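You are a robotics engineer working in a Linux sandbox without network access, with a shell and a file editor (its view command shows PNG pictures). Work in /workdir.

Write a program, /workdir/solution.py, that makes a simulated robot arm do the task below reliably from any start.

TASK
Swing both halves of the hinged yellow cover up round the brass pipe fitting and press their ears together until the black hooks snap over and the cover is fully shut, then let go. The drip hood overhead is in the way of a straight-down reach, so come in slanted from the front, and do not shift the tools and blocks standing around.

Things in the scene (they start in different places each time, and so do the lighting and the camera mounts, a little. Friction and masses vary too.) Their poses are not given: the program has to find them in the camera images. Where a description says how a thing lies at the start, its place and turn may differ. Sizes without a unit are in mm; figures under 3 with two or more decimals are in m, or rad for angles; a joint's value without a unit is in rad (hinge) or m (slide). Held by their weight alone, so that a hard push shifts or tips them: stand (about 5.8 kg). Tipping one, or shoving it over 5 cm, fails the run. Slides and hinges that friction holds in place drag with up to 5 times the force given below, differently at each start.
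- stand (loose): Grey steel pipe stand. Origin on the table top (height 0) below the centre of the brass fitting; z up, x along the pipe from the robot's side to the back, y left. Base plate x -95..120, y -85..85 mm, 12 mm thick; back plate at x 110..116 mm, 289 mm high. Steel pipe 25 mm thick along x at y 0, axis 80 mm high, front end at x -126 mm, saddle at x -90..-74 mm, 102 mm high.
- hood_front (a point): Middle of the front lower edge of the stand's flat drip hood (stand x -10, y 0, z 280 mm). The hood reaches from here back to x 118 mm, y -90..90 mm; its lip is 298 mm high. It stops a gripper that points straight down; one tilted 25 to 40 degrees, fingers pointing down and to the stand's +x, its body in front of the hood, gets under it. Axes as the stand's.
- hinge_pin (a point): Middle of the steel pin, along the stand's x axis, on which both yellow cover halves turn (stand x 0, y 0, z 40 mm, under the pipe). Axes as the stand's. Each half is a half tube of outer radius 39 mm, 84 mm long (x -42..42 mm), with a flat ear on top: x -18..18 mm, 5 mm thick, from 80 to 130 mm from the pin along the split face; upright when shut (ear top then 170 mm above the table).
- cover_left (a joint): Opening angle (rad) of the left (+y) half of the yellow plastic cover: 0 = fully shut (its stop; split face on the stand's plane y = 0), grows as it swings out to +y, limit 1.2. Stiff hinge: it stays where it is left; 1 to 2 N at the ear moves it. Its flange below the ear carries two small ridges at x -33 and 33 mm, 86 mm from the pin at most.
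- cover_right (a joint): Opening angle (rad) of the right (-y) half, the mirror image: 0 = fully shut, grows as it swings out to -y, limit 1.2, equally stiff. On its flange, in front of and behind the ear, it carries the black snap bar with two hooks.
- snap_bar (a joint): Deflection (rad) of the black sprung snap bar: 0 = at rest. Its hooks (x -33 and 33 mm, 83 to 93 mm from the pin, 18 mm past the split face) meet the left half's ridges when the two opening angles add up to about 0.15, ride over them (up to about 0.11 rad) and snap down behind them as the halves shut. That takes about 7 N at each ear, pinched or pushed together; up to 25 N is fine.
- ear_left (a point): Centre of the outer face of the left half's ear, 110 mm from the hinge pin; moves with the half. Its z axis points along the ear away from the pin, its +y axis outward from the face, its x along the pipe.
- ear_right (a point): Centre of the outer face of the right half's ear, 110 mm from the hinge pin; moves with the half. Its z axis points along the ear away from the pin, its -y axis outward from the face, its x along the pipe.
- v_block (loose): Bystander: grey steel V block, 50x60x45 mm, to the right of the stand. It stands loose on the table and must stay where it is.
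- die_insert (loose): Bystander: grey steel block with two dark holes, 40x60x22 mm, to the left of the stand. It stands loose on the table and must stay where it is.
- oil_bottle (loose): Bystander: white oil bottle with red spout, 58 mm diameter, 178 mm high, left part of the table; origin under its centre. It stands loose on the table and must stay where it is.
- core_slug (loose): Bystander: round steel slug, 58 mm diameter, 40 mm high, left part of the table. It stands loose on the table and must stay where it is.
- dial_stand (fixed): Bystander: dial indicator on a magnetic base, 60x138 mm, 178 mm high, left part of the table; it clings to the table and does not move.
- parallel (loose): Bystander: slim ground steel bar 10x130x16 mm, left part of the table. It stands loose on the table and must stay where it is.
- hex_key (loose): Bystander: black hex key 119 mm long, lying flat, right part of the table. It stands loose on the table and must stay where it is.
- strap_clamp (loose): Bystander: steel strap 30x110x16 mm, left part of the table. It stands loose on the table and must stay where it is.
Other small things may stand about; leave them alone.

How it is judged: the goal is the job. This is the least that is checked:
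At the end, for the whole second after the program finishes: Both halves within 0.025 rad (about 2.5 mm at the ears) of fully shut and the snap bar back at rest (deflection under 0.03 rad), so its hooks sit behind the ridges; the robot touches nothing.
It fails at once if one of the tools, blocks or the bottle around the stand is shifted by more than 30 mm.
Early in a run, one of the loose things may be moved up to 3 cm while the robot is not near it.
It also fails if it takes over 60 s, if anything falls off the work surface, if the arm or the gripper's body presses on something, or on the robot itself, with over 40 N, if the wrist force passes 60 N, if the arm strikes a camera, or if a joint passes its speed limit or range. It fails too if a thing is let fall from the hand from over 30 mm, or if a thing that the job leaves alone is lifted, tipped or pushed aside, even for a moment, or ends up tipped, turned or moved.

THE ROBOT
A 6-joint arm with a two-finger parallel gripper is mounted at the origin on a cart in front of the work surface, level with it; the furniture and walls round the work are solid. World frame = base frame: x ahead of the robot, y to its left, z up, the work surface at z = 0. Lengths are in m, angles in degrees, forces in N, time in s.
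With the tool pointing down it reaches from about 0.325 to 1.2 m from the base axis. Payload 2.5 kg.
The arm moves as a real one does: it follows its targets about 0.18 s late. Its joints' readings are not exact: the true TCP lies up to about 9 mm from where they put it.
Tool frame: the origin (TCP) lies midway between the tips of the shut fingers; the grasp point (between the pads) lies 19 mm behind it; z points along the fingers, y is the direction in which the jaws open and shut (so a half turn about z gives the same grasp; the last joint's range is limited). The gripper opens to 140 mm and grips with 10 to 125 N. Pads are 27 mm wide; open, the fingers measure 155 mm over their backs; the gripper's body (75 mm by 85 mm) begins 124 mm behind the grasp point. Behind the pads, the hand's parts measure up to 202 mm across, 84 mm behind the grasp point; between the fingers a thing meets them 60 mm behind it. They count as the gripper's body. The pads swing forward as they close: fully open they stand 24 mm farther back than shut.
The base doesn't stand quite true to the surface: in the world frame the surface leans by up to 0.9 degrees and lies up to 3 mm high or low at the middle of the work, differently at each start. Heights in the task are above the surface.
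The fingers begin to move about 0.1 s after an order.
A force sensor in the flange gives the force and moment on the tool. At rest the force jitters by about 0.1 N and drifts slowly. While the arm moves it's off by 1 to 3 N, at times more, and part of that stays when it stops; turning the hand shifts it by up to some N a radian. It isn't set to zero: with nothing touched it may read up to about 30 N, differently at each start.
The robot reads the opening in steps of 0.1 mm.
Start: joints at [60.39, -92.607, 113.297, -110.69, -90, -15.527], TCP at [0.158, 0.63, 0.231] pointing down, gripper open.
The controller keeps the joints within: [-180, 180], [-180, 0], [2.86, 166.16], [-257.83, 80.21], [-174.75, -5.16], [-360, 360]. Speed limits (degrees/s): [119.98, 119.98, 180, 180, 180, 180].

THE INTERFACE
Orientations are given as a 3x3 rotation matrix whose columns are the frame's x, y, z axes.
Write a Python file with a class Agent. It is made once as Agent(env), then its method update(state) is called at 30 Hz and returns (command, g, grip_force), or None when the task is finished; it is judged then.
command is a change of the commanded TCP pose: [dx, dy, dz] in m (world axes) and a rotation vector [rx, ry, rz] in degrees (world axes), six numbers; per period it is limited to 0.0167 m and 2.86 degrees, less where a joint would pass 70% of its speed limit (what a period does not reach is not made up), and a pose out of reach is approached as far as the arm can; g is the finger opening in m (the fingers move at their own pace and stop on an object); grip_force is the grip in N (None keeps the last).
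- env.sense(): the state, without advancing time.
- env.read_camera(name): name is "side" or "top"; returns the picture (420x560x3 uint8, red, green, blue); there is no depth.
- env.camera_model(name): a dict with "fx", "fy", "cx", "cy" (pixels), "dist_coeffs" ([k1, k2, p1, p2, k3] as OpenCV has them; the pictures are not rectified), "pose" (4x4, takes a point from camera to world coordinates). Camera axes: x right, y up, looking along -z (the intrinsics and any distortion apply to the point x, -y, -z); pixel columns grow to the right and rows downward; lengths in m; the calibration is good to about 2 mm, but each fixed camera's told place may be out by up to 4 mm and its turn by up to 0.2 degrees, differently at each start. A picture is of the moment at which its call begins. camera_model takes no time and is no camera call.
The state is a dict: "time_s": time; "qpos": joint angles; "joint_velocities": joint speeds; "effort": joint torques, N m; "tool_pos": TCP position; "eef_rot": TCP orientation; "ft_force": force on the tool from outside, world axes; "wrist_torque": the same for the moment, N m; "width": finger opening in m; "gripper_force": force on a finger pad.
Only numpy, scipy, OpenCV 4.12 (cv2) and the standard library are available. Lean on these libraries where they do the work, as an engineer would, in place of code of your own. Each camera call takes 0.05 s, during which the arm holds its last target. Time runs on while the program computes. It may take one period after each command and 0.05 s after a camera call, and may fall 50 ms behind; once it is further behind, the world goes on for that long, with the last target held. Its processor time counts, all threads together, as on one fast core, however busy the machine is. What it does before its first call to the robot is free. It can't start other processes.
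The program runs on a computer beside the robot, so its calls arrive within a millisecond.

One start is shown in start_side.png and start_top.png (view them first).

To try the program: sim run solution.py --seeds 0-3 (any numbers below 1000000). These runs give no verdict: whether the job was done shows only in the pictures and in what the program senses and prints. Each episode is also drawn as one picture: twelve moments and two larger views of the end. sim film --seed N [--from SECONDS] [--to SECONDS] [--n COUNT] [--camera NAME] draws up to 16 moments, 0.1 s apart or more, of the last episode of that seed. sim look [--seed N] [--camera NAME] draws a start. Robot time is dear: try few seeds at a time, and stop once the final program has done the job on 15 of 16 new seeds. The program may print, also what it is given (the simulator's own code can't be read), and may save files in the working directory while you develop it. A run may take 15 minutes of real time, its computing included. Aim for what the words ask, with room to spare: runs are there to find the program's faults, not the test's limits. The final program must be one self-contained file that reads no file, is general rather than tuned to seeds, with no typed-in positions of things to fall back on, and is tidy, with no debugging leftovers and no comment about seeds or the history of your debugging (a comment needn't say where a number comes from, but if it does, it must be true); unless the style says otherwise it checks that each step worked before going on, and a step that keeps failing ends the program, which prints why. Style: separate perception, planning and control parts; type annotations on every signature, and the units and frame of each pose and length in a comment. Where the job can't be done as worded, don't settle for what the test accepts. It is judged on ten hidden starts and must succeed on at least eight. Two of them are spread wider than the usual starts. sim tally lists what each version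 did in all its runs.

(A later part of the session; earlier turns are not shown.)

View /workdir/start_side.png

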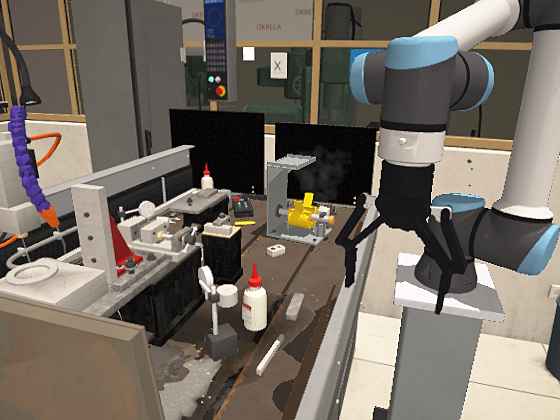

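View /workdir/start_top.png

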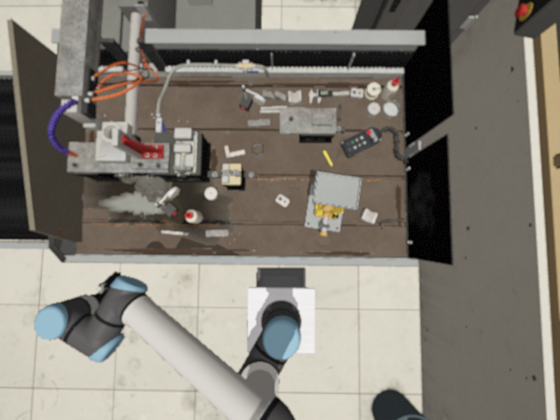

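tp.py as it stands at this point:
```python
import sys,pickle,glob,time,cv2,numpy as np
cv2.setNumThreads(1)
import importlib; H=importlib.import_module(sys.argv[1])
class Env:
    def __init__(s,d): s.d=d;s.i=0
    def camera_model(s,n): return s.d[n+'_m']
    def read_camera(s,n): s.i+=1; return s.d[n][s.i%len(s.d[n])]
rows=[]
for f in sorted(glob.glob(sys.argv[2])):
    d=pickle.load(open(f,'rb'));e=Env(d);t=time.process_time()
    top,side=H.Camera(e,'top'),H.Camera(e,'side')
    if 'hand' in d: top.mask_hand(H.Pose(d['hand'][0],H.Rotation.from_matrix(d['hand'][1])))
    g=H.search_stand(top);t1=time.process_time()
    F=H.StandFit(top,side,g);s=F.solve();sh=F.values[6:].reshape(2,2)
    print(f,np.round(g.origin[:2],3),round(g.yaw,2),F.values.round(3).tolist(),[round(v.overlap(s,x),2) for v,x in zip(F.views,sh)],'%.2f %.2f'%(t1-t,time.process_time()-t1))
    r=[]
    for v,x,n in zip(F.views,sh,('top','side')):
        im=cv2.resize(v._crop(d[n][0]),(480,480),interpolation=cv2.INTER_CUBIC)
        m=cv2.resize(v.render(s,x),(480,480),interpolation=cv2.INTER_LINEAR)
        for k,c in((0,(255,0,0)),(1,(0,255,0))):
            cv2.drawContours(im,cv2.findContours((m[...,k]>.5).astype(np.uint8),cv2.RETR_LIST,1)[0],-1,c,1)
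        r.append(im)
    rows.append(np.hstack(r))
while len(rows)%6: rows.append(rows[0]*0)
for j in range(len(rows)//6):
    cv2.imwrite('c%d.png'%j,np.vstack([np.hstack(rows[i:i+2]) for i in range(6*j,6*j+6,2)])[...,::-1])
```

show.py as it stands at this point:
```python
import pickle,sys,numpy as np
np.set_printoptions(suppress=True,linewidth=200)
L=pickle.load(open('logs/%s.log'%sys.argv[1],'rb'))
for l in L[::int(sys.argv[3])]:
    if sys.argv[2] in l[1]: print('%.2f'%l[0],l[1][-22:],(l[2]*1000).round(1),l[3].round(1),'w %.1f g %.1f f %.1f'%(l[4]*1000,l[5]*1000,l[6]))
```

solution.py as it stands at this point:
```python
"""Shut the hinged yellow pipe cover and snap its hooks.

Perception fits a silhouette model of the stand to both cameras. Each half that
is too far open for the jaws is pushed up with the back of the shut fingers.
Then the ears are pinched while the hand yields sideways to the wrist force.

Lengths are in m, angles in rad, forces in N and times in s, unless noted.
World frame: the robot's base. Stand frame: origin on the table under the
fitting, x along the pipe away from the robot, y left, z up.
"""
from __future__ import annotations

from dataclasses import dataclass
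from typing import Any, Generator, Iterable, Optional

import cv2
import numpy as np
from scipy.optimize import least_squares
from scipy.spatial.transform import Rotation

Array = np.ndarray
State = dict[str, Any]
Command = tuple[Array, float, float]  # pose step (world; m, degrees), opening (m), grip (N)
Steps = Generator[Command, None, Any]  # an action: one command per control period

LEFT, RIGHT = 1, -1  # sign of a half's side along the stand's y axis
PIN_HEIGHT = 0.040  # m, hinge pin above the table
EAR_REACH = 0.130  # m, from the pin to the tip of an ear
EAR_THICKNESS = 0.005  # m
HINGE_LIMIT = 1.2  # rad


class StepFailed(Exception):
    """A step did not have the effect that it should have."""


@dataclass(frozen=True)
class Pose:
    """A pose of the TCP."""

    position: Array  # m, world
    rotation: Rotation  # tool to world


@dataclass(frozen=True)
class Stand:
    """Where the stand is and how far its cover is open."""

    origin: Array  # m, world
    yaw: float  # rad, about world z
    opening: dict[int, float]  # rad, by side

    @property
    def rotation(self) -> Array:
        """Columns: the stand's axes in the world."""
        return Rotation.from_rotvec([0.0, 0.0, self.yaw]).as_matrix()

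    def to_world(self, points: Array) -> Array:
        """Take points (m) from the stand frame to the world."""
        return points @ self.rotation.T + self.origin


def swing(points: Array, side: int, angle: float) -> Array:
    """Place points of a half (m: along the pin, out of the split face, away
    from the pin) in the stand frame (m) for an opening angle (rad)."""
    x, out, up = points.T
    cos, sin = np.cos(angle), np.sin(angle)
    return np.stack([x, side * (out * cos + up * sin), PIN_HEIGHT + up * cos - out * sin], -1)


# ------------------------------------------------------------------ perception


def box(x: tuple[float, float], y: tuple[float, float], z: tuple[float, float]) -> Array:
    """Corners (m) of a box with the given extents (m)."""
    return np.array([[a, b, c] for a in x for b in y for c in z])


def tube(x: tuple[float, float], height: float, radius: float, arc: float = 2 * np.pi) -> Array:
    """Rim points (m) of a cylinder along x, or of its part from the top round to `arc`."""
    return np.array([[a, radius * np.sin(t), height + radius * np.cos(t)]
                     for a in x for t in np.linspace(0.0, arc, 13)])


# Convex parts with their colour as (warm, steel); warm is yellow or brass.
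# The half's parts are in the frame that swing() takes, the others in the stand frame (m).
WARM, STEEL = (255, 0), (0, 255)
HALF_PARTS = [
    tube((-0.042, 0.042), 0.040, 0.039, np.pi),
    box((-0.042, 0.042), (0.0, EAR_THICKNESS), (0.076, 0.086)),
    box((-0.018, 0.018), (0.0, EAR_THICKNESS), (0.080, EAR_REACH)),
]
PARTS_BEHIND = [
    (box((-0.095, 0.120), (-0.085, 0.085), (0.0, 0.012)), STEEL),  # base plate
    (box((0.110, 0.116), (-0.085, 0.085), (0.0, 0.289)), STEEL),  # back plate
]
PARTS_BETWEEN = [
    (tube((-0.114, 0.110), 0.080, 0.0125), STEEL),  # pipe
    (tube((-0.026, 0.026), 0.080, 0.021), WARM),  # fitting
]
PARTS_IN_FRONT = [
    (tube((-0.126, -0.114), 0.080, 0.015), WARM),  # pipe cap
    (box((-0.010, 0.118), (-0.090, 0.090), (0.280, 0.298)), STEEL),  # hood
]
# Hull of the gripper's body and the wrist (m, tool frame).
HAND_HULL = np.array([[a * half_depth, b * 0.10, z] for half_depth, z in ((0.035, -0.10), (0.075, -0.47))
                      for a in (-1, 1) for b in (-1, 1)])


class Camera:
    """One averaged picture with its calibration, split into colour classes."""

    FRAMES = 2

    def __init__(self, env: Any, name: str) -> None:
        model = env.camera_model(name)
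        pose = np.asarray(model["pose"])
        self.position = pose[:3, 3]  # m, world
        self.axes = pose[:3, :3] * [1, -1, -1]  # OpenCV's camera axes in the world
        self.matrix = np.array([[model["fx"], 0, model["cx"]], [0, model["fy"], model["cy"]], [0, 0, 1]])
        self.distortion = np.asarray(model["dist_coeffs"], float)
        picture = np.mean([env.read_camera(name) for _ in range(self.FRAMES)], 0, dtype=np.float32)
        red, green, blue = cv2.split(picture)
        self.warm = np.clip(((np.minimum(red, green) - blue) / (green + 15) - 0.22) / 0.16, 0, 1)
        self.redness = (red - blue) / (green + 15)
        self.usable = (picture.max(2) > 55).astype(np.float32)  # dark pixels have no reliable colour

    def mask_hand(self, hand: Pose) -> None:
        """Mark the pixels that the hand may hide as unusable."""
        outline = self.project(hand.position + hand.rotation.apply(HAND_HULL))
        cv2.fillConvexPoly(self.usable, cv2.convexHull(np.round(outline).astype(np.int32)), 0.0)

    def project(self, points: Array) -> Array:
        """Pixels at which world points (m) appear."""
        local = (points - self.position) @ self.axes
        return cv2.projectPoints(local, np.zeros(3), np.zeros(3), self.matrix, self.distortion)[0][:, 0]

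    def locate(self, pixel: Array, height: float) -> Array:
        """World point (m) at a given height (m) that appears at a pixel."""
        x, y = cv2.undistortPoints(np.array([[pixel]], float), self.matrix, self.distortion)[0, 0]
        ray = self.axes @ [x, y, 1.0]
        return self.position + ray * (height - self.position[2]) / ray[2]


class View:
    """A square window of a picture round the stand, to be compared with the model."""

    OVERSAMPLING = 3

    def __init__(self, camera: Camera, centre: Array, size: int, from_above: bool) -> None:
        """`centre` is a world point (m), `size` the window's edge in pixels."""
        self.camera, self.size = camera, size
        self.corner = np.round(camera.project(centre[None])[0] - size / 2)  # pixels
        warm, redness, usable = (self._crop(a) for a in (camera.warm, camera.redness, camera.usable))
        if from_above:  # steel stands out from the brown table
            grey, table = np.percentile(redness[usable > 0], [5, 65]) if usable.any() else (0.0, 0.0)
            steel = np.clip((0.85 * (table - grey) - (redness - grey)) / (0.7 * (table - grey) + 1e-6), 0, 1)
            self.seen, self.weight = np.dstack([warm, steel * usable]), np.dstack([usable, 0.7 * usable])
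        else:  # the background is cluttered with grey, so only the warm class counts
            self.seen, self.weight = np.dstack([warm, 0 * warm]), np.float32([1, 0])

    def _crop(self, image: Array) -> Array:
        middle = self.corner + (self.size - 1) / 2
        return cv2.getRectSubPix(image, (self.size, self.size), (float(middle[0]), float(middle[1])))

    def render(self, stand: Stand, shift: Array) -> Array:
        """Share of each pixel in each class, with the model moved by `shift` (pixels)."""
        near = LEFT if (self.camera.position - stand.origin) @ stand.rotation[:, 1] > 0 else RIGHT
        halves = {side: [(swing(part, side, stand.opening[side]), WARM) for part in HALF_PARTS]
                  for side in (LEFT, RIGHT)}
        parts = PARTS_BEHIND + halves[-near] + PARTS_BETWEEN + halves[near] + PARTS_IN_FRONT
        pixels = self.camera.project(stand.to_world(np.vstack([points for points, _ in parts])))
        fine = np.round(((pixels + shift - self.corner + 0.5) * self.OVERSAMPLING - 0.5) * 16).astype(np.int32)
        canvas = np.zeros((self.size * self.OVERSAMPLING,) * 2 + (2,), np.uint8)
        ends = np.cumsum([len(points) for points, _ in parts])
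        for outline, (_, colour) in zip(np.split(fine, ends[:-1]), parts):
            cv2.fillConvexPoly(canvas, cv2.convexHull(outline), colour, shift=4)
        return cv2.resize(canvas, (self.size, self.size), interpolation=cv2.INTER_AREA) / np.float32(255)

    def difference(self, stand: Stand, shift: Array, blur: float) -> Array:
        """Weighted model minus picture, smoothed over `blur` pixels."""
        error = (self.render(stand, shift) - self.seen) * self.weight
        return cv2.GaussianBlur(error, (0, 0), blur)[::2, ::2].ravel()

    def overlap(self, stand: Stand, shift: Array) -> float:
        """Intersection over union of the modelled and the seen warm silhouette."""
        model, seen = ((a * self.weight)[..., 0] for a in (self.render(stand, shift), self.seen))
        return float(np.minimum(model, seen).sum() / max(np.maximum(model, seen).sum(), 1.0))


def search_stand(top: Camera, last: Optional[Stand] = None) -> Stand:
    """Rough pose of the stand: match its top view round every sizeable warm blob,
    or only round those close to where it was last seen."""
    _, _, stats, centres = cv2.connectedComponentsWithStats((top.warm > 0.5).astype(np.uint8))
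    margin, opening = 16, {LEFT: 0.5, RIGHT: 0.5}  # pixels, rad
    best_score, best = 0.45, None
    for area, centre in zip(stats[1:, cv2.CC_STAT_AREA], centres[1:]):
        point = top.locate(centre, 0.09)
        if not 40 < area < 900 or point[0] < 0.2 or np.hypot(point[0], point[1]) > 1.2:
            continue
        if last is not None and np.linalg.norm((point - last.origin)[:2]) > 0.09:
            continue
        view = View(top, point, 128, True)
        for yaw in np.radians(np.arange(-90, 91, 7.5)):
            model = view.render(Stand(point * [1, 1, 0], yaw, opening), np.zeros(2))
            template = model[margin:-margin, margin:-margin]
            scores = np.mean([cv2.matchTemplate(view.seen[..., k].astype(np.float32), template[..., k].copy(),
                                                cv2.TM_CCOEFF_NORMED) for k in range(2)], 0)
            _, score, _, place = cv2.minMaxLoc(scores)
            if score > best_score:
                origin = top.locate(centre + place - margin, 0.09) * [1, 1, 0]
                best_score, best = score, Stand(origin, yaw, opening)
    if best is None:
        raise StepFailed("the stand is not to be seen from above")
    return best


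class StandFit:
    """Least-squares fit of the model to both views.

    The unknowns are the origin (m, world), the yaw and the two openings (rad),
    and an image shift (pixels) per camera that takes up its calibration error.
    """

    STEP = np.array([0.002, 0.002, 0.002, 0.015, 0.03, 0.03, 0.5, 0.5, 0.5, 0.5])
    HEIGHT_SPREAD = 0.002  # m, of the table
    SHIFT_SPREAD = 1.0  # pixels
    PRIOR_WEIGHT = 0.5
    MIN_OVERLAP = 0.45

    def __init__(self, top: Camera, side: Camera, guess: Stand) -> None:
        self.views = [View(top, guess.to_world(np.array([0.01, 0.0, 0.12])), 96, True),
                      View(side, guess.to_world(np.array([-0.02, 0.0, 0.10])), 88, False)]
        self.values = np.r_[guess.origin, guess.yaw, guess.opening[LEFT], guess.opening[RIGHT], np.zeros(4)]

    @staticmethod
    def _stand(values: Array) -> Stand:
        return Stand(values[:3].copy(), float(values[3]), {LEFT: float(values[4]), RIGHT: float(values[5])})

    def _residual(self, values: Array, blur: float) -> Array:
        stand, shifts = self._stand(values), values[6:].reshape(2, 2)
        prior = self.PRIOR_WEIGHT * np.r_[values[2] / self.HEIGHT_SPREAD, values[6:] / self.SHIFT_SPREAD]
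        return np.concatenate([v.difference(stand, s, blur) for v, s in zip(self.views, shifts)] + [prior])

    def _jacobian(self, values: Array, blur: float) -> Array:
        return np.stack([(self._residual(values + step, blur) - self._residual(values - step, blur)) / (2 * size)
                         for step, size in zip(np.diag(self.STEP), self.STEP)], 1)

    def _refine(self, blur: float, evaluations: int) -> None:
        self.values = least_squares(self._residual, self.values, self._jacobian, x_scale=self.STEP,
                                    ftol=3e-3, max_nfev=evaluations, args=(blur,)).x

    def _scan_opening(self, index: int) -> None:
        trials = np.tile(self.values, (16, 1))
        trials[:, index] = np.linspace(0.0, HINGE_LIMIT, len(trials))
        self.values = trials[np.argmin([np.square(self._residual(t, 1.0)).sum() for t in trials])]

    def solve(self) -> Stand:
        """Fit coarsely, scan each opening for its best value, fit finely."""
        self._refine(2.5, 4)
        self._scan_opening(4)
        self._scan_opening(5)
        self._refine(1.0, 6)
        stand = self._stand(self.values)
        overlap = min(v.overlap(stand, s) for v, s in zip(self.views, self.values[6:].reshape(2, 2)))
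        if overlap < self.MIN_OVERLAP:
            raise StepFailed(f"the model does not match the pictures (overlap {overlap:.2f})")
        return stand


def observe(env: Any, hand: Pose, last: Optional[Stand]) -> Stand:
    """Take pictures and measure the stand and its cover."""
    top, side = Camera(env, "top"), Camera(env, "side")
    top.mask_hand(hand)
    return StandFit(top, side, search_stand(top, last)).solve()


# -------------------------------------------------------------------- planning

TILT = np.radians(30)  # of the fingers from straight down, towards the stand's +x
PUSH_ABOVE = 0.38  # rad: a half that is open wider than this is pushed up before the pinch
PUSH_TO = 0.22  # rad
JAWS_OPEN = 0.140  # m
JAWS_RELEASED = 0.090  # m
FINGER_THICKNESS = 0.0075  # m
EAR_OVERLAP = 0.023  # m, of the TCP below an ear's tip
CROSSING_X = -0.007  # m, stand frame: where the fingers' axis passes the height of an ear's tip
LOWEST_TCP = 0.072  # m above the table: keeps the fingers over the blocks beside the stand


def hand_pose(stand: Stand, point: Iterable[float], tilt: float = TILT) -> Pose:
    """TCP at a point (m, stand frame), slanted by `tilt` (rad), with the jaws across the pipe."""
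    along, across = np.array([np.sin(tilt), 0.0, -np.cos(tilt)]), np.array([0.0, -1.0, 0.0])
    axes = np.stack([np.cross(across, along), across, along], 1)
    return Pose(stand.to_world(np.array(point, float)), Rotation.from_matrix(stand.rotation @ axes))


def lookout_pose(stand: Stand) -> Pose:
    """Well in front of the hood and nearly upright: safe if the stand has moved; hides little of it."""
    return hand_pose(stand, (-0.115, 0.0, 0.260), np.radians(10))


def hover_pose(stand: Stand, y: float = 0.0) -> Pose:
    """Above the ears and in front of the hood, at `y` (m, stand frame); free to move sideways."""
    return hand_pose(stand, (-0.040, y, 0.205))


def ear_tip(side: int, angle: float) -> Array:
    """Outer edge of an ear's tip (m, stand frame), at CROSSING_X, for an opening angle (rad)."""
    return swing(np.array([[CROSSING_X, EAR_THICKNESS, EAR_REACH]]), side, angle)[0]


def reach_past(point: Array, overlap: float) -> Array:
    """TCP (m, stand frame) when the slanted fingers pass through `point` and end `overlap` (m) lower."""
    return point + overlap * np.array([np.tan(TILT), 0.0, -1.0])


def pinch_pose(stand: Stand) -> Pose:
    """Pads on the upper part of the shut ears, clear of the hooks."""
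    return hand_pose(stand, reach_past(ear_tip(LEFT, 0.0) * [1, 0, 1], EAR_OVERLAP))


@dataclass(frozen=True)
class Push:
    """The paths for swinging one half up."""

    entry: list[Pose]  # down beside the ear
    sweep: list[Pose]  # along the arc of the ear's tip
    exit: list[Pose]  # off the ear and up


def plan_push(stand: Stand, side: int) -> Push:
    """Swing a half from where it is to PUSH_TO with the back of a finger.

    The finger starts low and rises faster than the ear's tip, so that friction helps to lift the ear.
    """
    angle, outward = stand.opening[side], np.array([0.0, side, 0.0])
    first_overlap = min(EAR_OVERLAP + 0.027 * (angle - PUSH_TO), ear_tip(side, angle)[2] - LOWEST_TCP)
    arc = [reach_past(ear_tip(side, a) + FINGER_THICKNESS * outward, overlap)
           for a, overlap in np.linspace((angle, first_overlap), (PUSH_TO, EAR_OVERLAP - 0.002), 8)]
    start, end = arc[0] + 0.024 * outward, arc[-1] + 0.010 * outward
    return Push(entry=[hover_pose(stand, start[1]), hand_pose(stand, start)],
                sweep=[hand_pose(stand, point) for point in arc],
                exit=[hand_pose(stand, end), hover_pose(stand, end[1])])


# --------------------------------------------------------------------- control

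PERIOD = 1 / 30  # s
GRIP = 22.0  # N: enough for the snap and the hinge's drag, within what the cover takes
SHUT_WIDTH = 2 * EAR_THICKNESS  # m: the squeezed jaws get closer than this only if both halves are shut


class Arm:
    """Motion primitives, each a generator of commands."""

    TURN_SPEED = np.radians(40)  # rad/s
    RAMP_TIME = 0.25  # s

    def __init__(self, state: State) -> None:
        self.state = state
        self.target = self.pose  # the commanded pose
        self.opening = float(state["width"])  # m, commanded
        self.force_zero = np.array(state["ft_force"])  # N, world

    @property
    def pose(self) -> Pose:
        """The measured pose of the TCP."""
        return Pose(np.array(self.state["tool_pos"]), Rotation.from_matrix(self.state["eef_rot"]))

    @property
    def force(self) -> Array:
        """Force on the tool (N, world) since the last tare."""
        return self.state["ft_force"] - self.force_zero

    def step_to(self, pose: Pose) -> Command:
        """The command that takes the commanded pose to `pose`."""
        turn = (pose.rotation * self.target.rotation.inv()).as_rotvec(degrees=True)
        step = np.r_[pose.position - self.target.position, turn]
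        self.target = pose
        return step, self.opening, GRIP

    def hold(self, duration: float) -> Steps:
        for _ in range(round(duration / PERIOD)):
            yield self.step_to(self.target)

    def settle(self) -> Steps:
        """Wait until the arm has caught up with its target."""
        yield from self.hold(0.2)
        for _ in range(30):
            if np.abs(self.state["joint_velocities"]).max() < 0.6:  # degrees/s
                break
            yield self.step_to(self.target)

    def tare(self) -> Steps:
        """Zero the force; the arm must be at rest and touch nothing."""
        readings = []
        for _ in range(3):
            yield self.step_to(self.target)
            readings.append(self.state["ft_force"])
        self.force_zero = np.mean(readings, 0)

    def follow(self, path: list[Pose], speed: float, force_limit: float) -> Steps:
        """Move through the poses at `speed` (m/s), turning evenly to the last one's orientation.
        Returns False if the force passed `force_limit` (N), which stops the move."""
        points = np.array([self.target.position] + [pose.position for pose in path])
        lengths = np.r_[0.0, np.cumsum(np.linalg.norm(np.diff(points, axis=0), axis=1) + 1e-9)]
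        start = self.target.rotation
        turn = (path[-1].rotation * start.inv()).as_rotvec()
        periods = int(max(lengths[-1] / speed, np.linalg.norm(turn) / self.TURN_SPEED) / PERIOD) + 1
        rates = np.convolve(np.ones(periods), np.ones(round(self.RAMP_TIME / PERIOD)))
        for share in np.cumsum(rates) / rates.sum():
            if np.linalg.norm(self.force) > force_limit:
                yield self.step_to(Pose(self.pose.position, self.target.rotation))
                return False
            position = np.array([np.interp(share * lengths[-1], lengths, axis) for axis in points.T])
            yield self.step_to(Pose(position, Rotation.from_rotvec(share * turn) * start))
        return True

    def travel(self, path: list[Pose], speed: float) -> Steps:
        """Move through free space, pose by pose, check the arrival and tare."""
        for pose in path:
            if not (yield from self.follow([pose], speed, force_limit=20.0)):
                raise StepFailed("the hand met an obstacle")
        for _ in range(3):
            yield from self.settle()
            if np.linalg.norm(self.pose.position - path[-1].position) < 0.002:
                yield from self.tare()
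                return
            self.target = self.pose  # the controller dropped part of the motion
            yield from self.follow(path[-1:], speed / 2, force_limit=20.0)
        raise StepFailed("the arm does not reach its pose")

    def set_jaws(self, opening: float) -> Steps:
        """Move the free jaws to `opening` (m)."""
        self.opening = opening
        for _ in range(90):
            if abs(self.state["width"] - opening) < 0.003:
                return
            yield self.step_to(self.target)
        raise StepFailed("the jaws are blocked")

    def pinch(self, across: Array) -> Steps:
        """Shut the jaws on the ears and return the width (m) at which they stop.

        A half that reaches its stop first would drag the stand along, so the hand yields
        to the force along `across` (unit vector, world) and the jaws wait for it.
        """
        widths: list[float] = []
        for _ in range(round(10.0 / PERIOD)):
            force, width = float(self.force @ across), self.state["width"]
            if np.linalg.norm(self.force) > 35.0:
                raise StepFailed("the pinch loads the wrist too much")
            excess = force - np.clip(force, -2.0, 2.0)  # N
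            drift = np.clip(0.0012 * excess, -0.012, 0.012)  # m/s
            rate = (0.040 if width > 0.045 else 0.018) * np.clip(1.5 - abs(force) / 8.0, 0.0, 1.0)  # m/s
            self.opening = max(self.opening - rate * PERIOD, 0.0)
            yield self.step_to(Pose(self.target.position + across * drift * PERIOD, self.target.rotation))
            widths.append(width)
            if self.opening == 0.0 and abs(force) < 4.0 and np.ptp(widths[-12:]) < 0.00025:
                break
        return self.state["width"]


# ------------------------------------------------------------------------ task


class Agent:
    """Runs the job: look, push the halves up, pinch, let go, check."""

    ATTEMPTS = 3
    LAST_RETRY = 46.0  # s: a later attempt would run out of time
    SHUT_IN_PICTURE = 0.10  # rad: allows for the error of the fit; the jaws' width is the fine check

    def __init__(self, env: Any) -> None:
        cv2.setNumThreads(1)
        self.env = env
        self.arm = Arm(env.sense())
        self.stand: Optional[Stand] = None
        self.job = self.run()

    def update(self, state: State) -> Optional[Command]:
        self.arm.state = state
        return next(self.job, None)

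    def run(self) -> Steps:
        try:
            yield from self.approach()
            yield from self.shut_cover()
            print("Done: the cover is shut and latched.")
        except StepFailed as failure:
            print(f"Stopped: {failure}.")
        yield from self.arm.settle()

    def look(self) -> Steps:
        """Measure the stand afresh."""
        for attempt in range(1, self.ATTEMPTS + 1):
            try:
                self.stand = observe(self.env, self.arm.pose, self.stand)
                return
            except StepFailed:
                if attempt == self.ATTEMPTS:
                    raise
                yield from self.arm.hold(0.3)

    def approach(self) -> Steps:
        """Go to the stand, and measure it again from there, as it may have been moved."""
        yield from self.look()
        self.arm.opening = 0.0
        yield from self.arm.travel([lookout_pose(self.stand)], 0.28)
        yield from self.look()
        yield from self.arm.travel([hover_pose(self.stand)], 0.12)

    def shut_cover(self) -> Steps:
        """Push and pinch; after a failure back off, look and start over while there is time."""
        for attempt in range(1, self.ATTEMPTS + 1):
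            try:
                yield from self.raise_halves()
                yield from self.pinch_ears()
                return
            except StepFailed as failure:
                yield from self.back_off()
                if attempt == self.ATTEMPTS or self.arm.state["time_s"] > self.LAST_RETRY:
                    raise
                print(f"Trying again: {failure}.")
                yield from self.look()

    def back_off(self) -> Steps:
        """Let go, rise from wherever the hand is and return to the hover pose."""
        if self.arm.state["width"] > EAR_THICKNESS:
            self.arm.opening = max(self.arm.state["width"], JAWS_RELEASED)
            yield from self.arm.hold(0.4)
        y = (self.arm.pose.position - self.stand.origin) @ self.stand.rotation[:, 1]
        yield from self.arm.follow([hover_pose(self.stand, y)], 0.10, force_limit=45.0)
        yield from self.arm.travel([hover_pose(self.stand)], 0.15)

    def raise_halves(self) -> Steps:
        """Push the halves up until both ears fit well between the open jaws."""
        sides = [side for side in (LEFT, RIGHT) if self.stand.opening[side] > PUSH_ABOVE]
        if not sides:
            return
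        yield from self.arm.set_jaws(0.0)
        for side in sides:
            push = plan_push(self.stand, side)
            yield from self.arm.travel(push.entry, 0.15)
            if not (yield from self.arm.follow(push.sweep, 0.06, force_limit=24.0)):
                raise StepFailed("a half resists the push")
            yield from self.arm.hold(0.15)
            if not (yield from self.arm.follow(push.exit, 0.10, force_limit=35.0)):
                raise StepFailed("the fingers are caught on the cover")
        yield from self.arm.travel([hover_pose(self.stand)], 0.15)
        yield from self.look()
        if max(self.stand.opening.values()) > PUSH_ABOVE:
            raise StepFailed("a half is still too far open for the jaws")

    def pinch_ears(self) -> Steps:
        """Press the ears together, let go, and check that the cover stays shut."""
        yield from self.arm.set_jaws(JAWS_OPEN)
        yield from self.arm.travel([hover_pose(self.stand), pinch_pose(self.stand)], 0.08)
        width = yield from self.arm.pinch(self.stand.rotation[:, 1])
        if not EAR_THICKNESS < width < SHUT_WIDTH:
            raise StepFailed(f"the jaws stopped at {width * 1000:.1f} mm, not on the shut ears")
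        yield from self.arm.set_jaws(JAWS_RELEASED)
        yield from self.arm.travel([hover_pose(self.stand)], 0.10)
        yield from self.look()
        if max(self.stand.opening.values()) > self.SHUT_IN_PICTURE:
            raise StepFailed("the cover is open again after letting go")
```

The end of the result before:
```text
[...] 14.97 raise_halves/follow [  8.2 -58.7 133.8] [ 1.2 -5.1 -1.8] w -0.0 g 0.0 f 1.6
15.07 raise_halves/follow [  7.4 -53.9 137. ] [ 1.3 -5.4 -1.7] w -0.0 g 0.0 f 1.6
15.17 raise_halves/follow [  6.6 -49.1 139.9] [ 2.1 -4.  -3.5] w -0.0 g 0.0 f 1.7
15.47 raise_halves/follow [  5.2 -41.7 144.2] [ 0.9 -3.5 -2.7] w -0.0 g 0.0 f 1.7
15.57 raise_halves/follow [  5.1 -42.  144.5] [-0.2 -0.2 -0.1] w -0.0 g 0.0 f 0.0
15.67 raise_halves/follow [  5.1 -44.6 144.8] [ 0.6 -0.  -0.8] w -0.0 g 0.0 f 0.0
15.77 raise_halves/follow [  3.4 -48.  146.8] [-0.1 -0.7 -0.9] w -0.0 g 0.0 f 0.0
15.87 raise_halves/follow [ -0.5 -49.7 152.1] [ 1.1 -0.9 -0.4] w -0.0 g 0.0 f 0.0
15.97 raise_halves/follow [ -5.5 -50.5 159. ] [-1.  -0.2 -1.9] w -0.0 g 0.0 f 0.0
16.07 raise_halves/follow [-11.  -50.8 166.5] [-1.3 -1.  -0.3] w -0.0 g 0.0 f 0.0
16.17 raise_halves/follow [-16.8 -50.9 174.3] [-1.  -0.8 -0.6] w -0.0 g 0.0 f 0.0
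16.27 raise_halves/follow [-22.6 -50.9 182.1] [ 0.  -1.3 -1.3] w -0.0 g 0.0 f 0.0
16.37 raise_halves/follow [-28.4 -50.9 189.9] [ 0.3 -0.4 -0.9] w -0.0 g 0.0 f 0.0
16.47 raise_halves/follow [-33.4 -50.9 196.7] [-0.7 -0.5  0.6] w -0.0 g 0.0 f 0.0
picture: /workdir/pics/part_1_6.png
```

```bash
cd /workdir; python - <<'E'
s=open('solution.py').read()
def rep(a,b):
    global s
    assert s.count(a)==1,(a,s.count(a)); s=s.replace(a,b)
a=s.index('@dataclass(frozen=True)\nclass Push'); b=s.index('# --------------------------------------------------------------------- control')
s=s[:a]+'''def push_arc(stand: Stand, side: int) -> Array:
    """TCP points (m, stand frame) that swing a half to PUSH_TO with the back of a finger.

    The finger starts low and rises faster than the ear's tip, so that friction helps to
    lift the ear. A level push on a wide-open ear would jam.
    """
    angle = stand.opening[side]
    first_overlap = min(EAR_OVERLAP + 0.027 * (angle - PUSH_TO), ear_tip(side, angle)[2] - LOWEST_TCP)
    return np.array([reach_past(ear_tip(side, a) + [0.0, side * FINGER_THICKNESS, 0.0], overlap)
                     for a, overlap in np.linspace((angle, first_overlap), (PUSH_TO, EAR_OVERLAP - 0.002), 8)])


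def entry_path(stand: Stand, side: int, arc: Array) -> list[Pose]:
    """Down to a place PUSH_GAP outside the start of the arc (m, stand frame)."""
    start = arc[0] + [0.0, side * PUSH_GAP, 0.0]
    return [hover_pose(stand, start[1]), hand_pose(stand, start)]


def sweep_path(stand: Stand, arc: Array, touch: Array) -> list[Pose]:
    """The arc (m, stand frame), moved sideways to begin where the TCP was at the touch (m, world)."""
    offset = stand.to_local(touch)[1] - arc[0, 1]
    return [hand_pose(stand, point + [0.0, offset, 0.0]) for point in arc[1:]]


def exit_path(stand: Stand, side: int, position: Array) -> list[Pose]:
    """Off the ear and up, from the TCP's position (m, world)."""
    clear = stand.to_local(position) + [0.0, side * 0.010, 0.0]
    return [hand_pose(stand, clear), hover_pose(stand, clear[1])]


'''+s[b:]
rep('''        return points @ self.rotation.T + self.origin
''','''        return points @ self.rotation.T + self.origin

    def to_local(self, points: Array) -> Array:
        """Take points (m) from the world to the stand frame."""
        return (points - self.origin) @ self.rotation
''')
rep("(self.camera.position - stand.origin) @ stand.rotation[:, 1] > 0","stand.to_local(self.camera.position)[1] > 0")
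rep("(self.arm.pose.position - self.stand.origin) @ self.stand.rotation[:, 1]","self.stand.to_local(self.arm.pose.position)[1]")
rep("PUSH_TO = 0.22  # rad\n","PUSH_TO = 0.22  # rad\nPUSH_GAP = 0.022  # m between finger and ear before a push: covers the errors of arm and cameras\n")
rep('''    def set_jaws(''','''    def touch(self, direction: Array, distance: float) -> Steps:
        """Creep along `direction` (unit vector, world) until the shut fingers touch, within `distance` (m)."""
        step = 0.014 * PERIOD  # m
        for _ in range(round(distance / step)):
            if self.state["gripper_force"] > 0.3 or self.force @ direction < -5.0:
                yield self.step_to(Pose(self.pose.position, self.target.rotation))
                return
            yield self.step_to(Pose(self.target.position + step * direction, self.target.rotation))
        raise StepFailed("the fingers did not meet the ear")

    def set_jaws(''')
a=s.index("            push = plan_push"); b=s.index("        yield from self.arm.travel([hover_pose(self.stand)], 0.15)\n        yield from self.look()")
s=s[:a]+"            yield from self.push_half(side)\n"+s[b:]
rep('''    def pinch_ears(''','''    def push_half(self, side: int) -> Steps:
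        """Go down beside an ear, feel for it, swing it up and rise again."""
        arm, stand = self.arm, self.stand
        arc = push_arc(stand, side)
        yield from arm.travel(entry_path(stand, side, arc), 0.15)
        yield from arm.touch(-side * stand.rotation[:, 1], 2 * PUSH_GAP)
        if not (yield from arm.follow(sweep_path(stand, arc, arm.target.position), 0.07, force_limit=24.0)):
            raise StepFailed("a half resists the push")
        yield from arm.hold(0.15)
        if not (yield from arm.follow(exit_path(stand, side, arm.target.position), 0.10, force_limit=35.0)):
            raise StepFailed("the fingers are caught on the cover")

    def pinch_ears(''')
open('solution.py','w').write(s)
E
OMP_NUM_THREADS=1 python tp.py solution 'logs/0.3859_*.pkl'
cat solution.py hooks.py > dev.py; sim run dev.py --seeds 5-7;  python show.py 0.3949 push_half 3 | grep -v travel | head -60
```

View /workdir/c0.png

```text
logs/0.3859_0.pkl [ 0.564 -0.117] -0.26 [0.563, -0.119, -0.0, -0.188, 0.77, 0.87, -0.676, -0.381, -0.981, -0.183] [0.77, 0.89] 1.07 0.99
logs/0.3859_1.pkl [ 0.564 -0.112] -0.26 [0.563, -0.119, -0.0, -0.188, 0.77, 0.867, -0.494, -0.362, -0.919, -0.224] [0.77, 0.9] 1.06 0.88
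logs/0.3859_2.pkl [ 0.563 -0.116] -0.26 [0.564, -0.121, -0.0, -0.186, 0.729, 0.873, -0.633, 0.387, -0.583, 0.135] [0.8, 0.89] 1.05 0.84
logs/0.3859_3.pkl [ 0.563 -0.122] -0.13 [0.564, -0.121, -0.0, -0.187, 0.684, 0.87, -0.588, 0.273, -0.687, 0.043] [0.79, 0.9] 1.05 0.80
logs/0.3859_4.pkl [ 0.563 -0.124] -0.13 [0.564, -0.119, -0.0, -0.207, 0.187, 0.24, -0.246, 0.375, -0.314, 0.028] [0.68, 0.92] 1.01 0.80
logs/0.3859_5.pkl [ 0.567 -0.114] -0.26 [0.564, -0.118, 0.0, -0.207, -0.035, -0.027, -0.129, 0.354, -0.36, 0.275] [0.62, 0.88] 1.11 0.92
seed 5: ran (33.98 s, 1.24 s of it while the program computed)
  peaks (forces smoothed over 0.04 s; joint_speed as a share of its limit): {'wrist_N': 16.61, 'joint_speed': 0.38}
  printed:
    look t=0.0  fit [0.559, -0.114, -0.001, -0.357, 0.826, 0.888, -0.61, 0.24, -0.704, 0.092] [0.81, 0.86]
    look t=4.0  fit [0.56, -0.116, -0.001, -0.356, 0.829, 0.889, -0.768, 0.555, -0.637, 0.293] [0.84, 0.86]
    look t=22.0  fit [0.559, -0.113, -0.001, -0.381, 0.255, 0.211, -0.234, 0.49, -0.151, 0.337] [0.68, 0.89]
    look t=32.0  fit [0.558, -0.111, -0.0, -0.385, -0.035, -0.032, 0.086, 0.224, -0.219, 0.474] [0.64, 0.87]
    Done: the cover is shut and latched.
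    log 0.3705 widths [8.4]
    peaks {'travel/follow': 5.6, 'travel/settle/hold': 5.1, 'raise_halves/push_half/follow': 6.9, 'raise_halves/push_half/hold': 5.9, 'pinch_ears/set_jaws': 8.6, 'pinch_ears/pinch': 17.5} q2min -129 q3max 151
seed 6: ran (32.68 s, 1.28 s of it while the program computed)
  peaks (forces smoothed over 0.04 s; joint_speed as a share of its limit): {'wrist_N': 13.73, 'joint_speed': 0.41}
  printed:
    look t=0.0  fit [0.551, -0.137, 0.0, -0.268, 0.829, 0.54, -0.475, -0.139, 0.377, -0.157] [0.74, 0.89]
    look t=4.2  fit [0.551, -0.137, 0.0, -0.27, 0.828, 0.531, -0.372, -0.428, 0.272, -0.179] [0.72, 0.89]
    look t=20.7  fit [0.55, -0.136, 0.0, -0.266, 0.257, 0.225, 0.067, -0.227, 0.262, -0.237] [0.57, 0.9]
    look t=30.7  fit [0.551, -0.136, 0.0, -0.273, -0.041, -0.03, 0.061, -0.14, 0.43, -0.006] [0.68, 0.87]
    Done: the cover is shut and latched.
    log 0.3949 widths [8.2]
    peaks {'travel/follow': 6.9, 'travel/settle/hold': 7.0, 'travel/tare': 5.3, 'raise_halves/push_half/follow': 6.1, 'pinch_ears/set_jaws': 7.5, 'pinch_ears/pinch': 13.7} q2min -132 q3max 149
seed 7: ran (33.52 s, 1.19 s of it while the program computed)
  peaks (forces smoothed over 0.04 s; joint_speed as a share of its limit): {'wrist_N': 12.3, 'joint_speed': 0.4}
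  printed:
    look t=0.0  fit [0.563, -0.119, -0.0, -0.188, 0.77, 0.87, -0.676, -0.381, -0.981, -0.183] [0.77, 0.89]
    look t=4.1  fit [0.563, -0.119, -0.0, -0.188, 0.77, 0.867, -0.494, -0.362, -0.919, -0.224] [0.77, 0.9]
    look t=21.7  fit [0.564, -0.119, -0.0, -0.204, 0.254, 0.218, -0.396, 0.444, -0.29, 0.131] [0.69, 0.9]
    look t=31.6  fit [0.563, -0.117, 0.0, -0.206, -0.052, -0.025, -0.187, 0.277, -0.58, 0.302] [0.63, 0.89]
    Done: the cover is shut and latched.
    log 0.3859 widths [8.4]
    peaks {'raise_halves/push_half/follow': 5.5, 'pinch_ears/pinch': 12.3} q2min -130 q3max 149
seed 5 drawn, picture: /workdir/pics/film_20_5.png
seed 6 drawn, picture: /workdir/pics/film_20_6.png
seed 7 drawn, picture: /workdir/pics/film_20_7.png
3 run
9.03 halves/push_half/touch [ 15.7 128.6  84.9] [-0.2  0.2 -0. ] w 0.0 g 0.0 f 0.0
9.13 halves/push_half/touch [ 15.7 128.1  84.8] [ 0.  -0.  -0.5] w 0.0 g 0.0 f 0.0
9.23 halves/push_half/touch [ 15.8 127.1  84.8] [ 0.3 -0.9 -0.4] w 0.0 g 0.0 f 0.0
9.33 halves/push_half/touch [ 15.8 125.9  84.8] [ 1.  -0.7 -0.9] w 0.0 g 0.0 f 0.0
9.43 halves/push_half/touch [ 15.8 124.5  84.8] [ 0.9 -0.7 -0.8] w 0.0 g 0.0 f 0.0
9.53 halves/push_half/touch [ 15.8 123.2  84.8] [ 0.6 -0.6  0.3] w 0.0 g 0.0 f 0.0
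9.63 halves/push_half/touch [ 15.8 121.8  84.8] [ 0.9 -0.1 -0.6] w 0.0 g 0.0 f 0.0
9.73 halves/push_half/touch [ 15.8 120.4  84.8] [-0.4  0.1 -0.9] w 0.0 g 0.0 f 0.0
9.83 halves/push_half/touch [ 15.8 119.   84.8] [ 0.2  0.2 -0.7] w 0.0 g 0.0 f 0.0
9.93 halves/push_half/touch [ 15.8 117.6  84.8] [-0.6  0.5 -0.6] w 0.0 g 0.0 f 0.0
10.03 halves/push_half/touch [ 15.8 116.2  84.8] [ 0.3  2.4 -0.8] w -0.0 g 0.0 f 0.6
10.13 alves/push_half/follow [ 15.8 115.6  84.9] [-0.9  5.6  1.4] w -0.0 g 0.0 f 2.2
10.23 alves/push_half/follow [ 15.7 115.6  85.3] [ 0.5  3.6 -0.4] w -0.0 g 0.0 f 1.3
10.33 alves/push_half/follow [ 15.4 114.5  87. ] [ 1.1  1.7 -2.1] w -0.0 g 0.0 f 0.7
10.43 alves/push_half/follow [ 14.9 112.2  90.4] [ 0.6  1.4 -2.3] w -0.0 g 0.0 f 0.6
10.53 alves/push_half/follow [ 14.2 108.7  95.1] [ 1.2  2.1 -2.3] w -0.0 g 0.0 f 0.6
10.63 alves/push_half/follow [ 13.6 104.7 100.2] [ 0.2  1.  -1. ] w -0.0 g 0.0 f 0.6
10.73 alves/push_half/follow [ 12.8 100.4 105.4] [ 0.5  1.8 -2.1] w -0.0 g 0.0 f 0.6
10.83 alves/push_half/follow [ 12.   95.7 110.5] [ 1.4  0.8 -1.7] w -0.0 g 0.0 f 0.6
10.93 alves/push_half/follow [ 11.2  90.9 115.4] [ 0.   0.8 -1.5] w -0.0 g 0.0 f 0.6
11.03 alves/push_half/follow [ 10.4  85.8 120.1] [-0.   1.2 -0.2] w -0.0 g 0.0 f 0.6
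11.13 alves/push_half/follow [  9.6  80.6 124.6] [ 1.2  1.  -1.1] w -0.0 g 0.0 f 0.6
11.23 alves/push_half/follow [  8.8  75.1 128.9] [ 1.3  1.4 -1.2] w -0.0 g 0.0 f 0.6
11.33 alves/push_half/follow [  7.9  69.5 132.9] [ 0.9  1.6 -1.4] w -0.0 g 0.0 f 0.6
11.43 alves/push_half/follow [  7.1  63.8 136.8] [ 1.   1.9 -1.3] w -0.0 g 0.0 f 0.6
11.53 alves/push_half/follow [  6.3  58.4 140.1] [ 1.5  1.3 -0.8] w -0.0 g 0.0 f 0.6
11.63 _halves/push_half/hold [  5.7  54.3 142.5] [ 1.2  0.4 -1.7] w -0.0 g 0.0 f 0.6
11.73 alves/push_half/follow [  5.4  52.  143.8] [ 0.9  1.8 -1.3] w -0.0 g 0.0 f 0.6
11.83 alves/push_half/follow [  5.2  51.1 144.4] [ 1.1  1.  -1.4] w -0.0 g 0.0 f 0.6
11.93 alves/push_half/follow [  5.2  52.1 144.6] [ 0.7 -0.8 -0.2] w -0.0 g 0.0 f 0.0
12.03 alves/push_half/follow [  4.8  55.4 145. ] [ 0.   0.3 -1.1] w -0.0 g 0.0 f 0.0
12.13 alves/push_half/follow [  2.3  58.2 148.3] [ 1.1 -0.3 -1.2] w -0.0 g 0.0 f 0.0
12.23 alves/push_half/follow [ -2.   59.4 154.2] [ 0.8  0.2 -0.8] w -0.0 g 0.0 f 0.0
12.33 alves/push_half/follow [ -7.3  59.9 161.4] [ 1.2 -0.3 -0.3] w -0.0 g 0.0 f 0.0
12.43 alves/push_half/follow [-12.9  60.1 169.1] [ 0.8  0.4 -0.4] w -0.0 g 0.0 f 0.0
12.53 alves/push_half/follow [-18.7  60.2 176.9] [ 0.6 -0.3  0. ] w -0.0 g 0.0 f 0.0
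12.63 alves/push_half/follow [-24.6  60.2 184.7] [ 1.3 -1.1 -0.5] w -0.0 g 0.0 f 0.0
12.73 alves/push_half/follow [-30.2  60.2 192.3] [-0.8 -0.7 -0.8] w -0.0 g 0.0 f 0.0
15.63 halves/push_half/touch [ 11.1 -99.6 118.2] [ 0.2 -0.3  0.1] w -0.0 g 0.0 f 0.0
15.73 halves/push_half/touch [ 11.1 -99.1 118.2] [-0.3  0.6 -0. ] w -0.0 g 0.0 f 0.0
15.83 halves/push_half/touch [ 11.1 -98.1 118.2] [ 0.5 -0.4 -0.8] w -0.0 g 0.0 f 0.0
15.93 halves/push_half/touch [ 11.1 -96.8 118.2] [-0.3 -0.5 -0.9] w -0.0 g 0.0 f 0.0
16.03 halves/push_half/touch [ 11.1 -95.5 118.2] [-0.  -0.6 -0.3] w -0.0 g 0.0 f 0.0
16.13 halves/push_half/touch [ 11.1 -94.1 118.2] [-0.9 -0.9  0.3] w -0.0 g 0.0 f 0.0
16.23 halves/push_half/touch [ 11.1 -92.7 118.2] [-0.3 -1.   0.4] w -0.0 g 0.0 f 0.0
16.33 halves/push_half/touch [ 11.1 -91.3 118.2] [-0.6 -0.9 -0.5] w -0.0 g 0.0 f 0.0
16.43 halves/push_half/touch [ 11.1 -89.9 118.2] [ 0.2 -0.5 -0.3] w -0.0 g 0.0 f 0.0
16.53 halves/push_half/touch [ 11.1 -88.5 118.2] [ 0.  -1.   0.1] w -0.0 g 0.0 f 0.0
16.63 halves/push_half/touch [ 11.1 -87.1 118.2] [ 0.7 -0.8 -0.8] w -0.0 g 0.0 f 0.0
16.73 halves/push_half/touch [ 11.1 -85.7 118.2] [ 0.6 -1.  -0.8] w -0.0 g 0.0 f 0.0
16.83 halves/push_half/touch [ 11.1 -84.3 118.2] [-0.3 -0.9 -0.6] w -0.0 g 0.0 f 0.0
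16.93 halves/push_half/touch [ 11.1 -82.9 118.2] [-0.2 -0.8 -0.2] w -0.0 g 0.0 f 0.0
17.03 halves/push_half/touch [ 11.1 -81.5 118.2] [ 0.2 -1.4 -1.1] w -0.0 g 0.0 f 0.0
17.13 halves/push_half/touch [ 11.1 -80.1 118.2] [-0.2 -0.2 -0.6] w -0.0 g 0.0 f 0.0
17.23 halves/push_half/touch [ 11.1 -78.7 118.2] [-0.8 -0.4 -0.6] w -0.0 g 0.0 f 0.0
17.33 halves/push_half/touch [ 11.1 -77.3 118.2] [-0.9  0.1 -1.3] w -0.0 g 0.0 f 0.0
17.43 halves/push_half/touch [ 11.1 -76.  118.2] [-0.3 -1.1 -1.2] w -0.0 g 0.0 f 0.5
17.53 alves/push_half/follow [ 11.2 -75.3 118.3] [-0.1 -1.9 -0. ] w -0.0 g 0.0 f 1.0
17.63 alves/push_half/follow [ 11.  -75.2 118.6] [-0.3 -2.  -1.7] w -0.0 g 0.0 f 0.6
17.73 alves/push_half/follow [ 10.8 -73.9 120. ] [ 0.1 -2.6 -1.4] w -0.0 g 0.0 f 0.6
```

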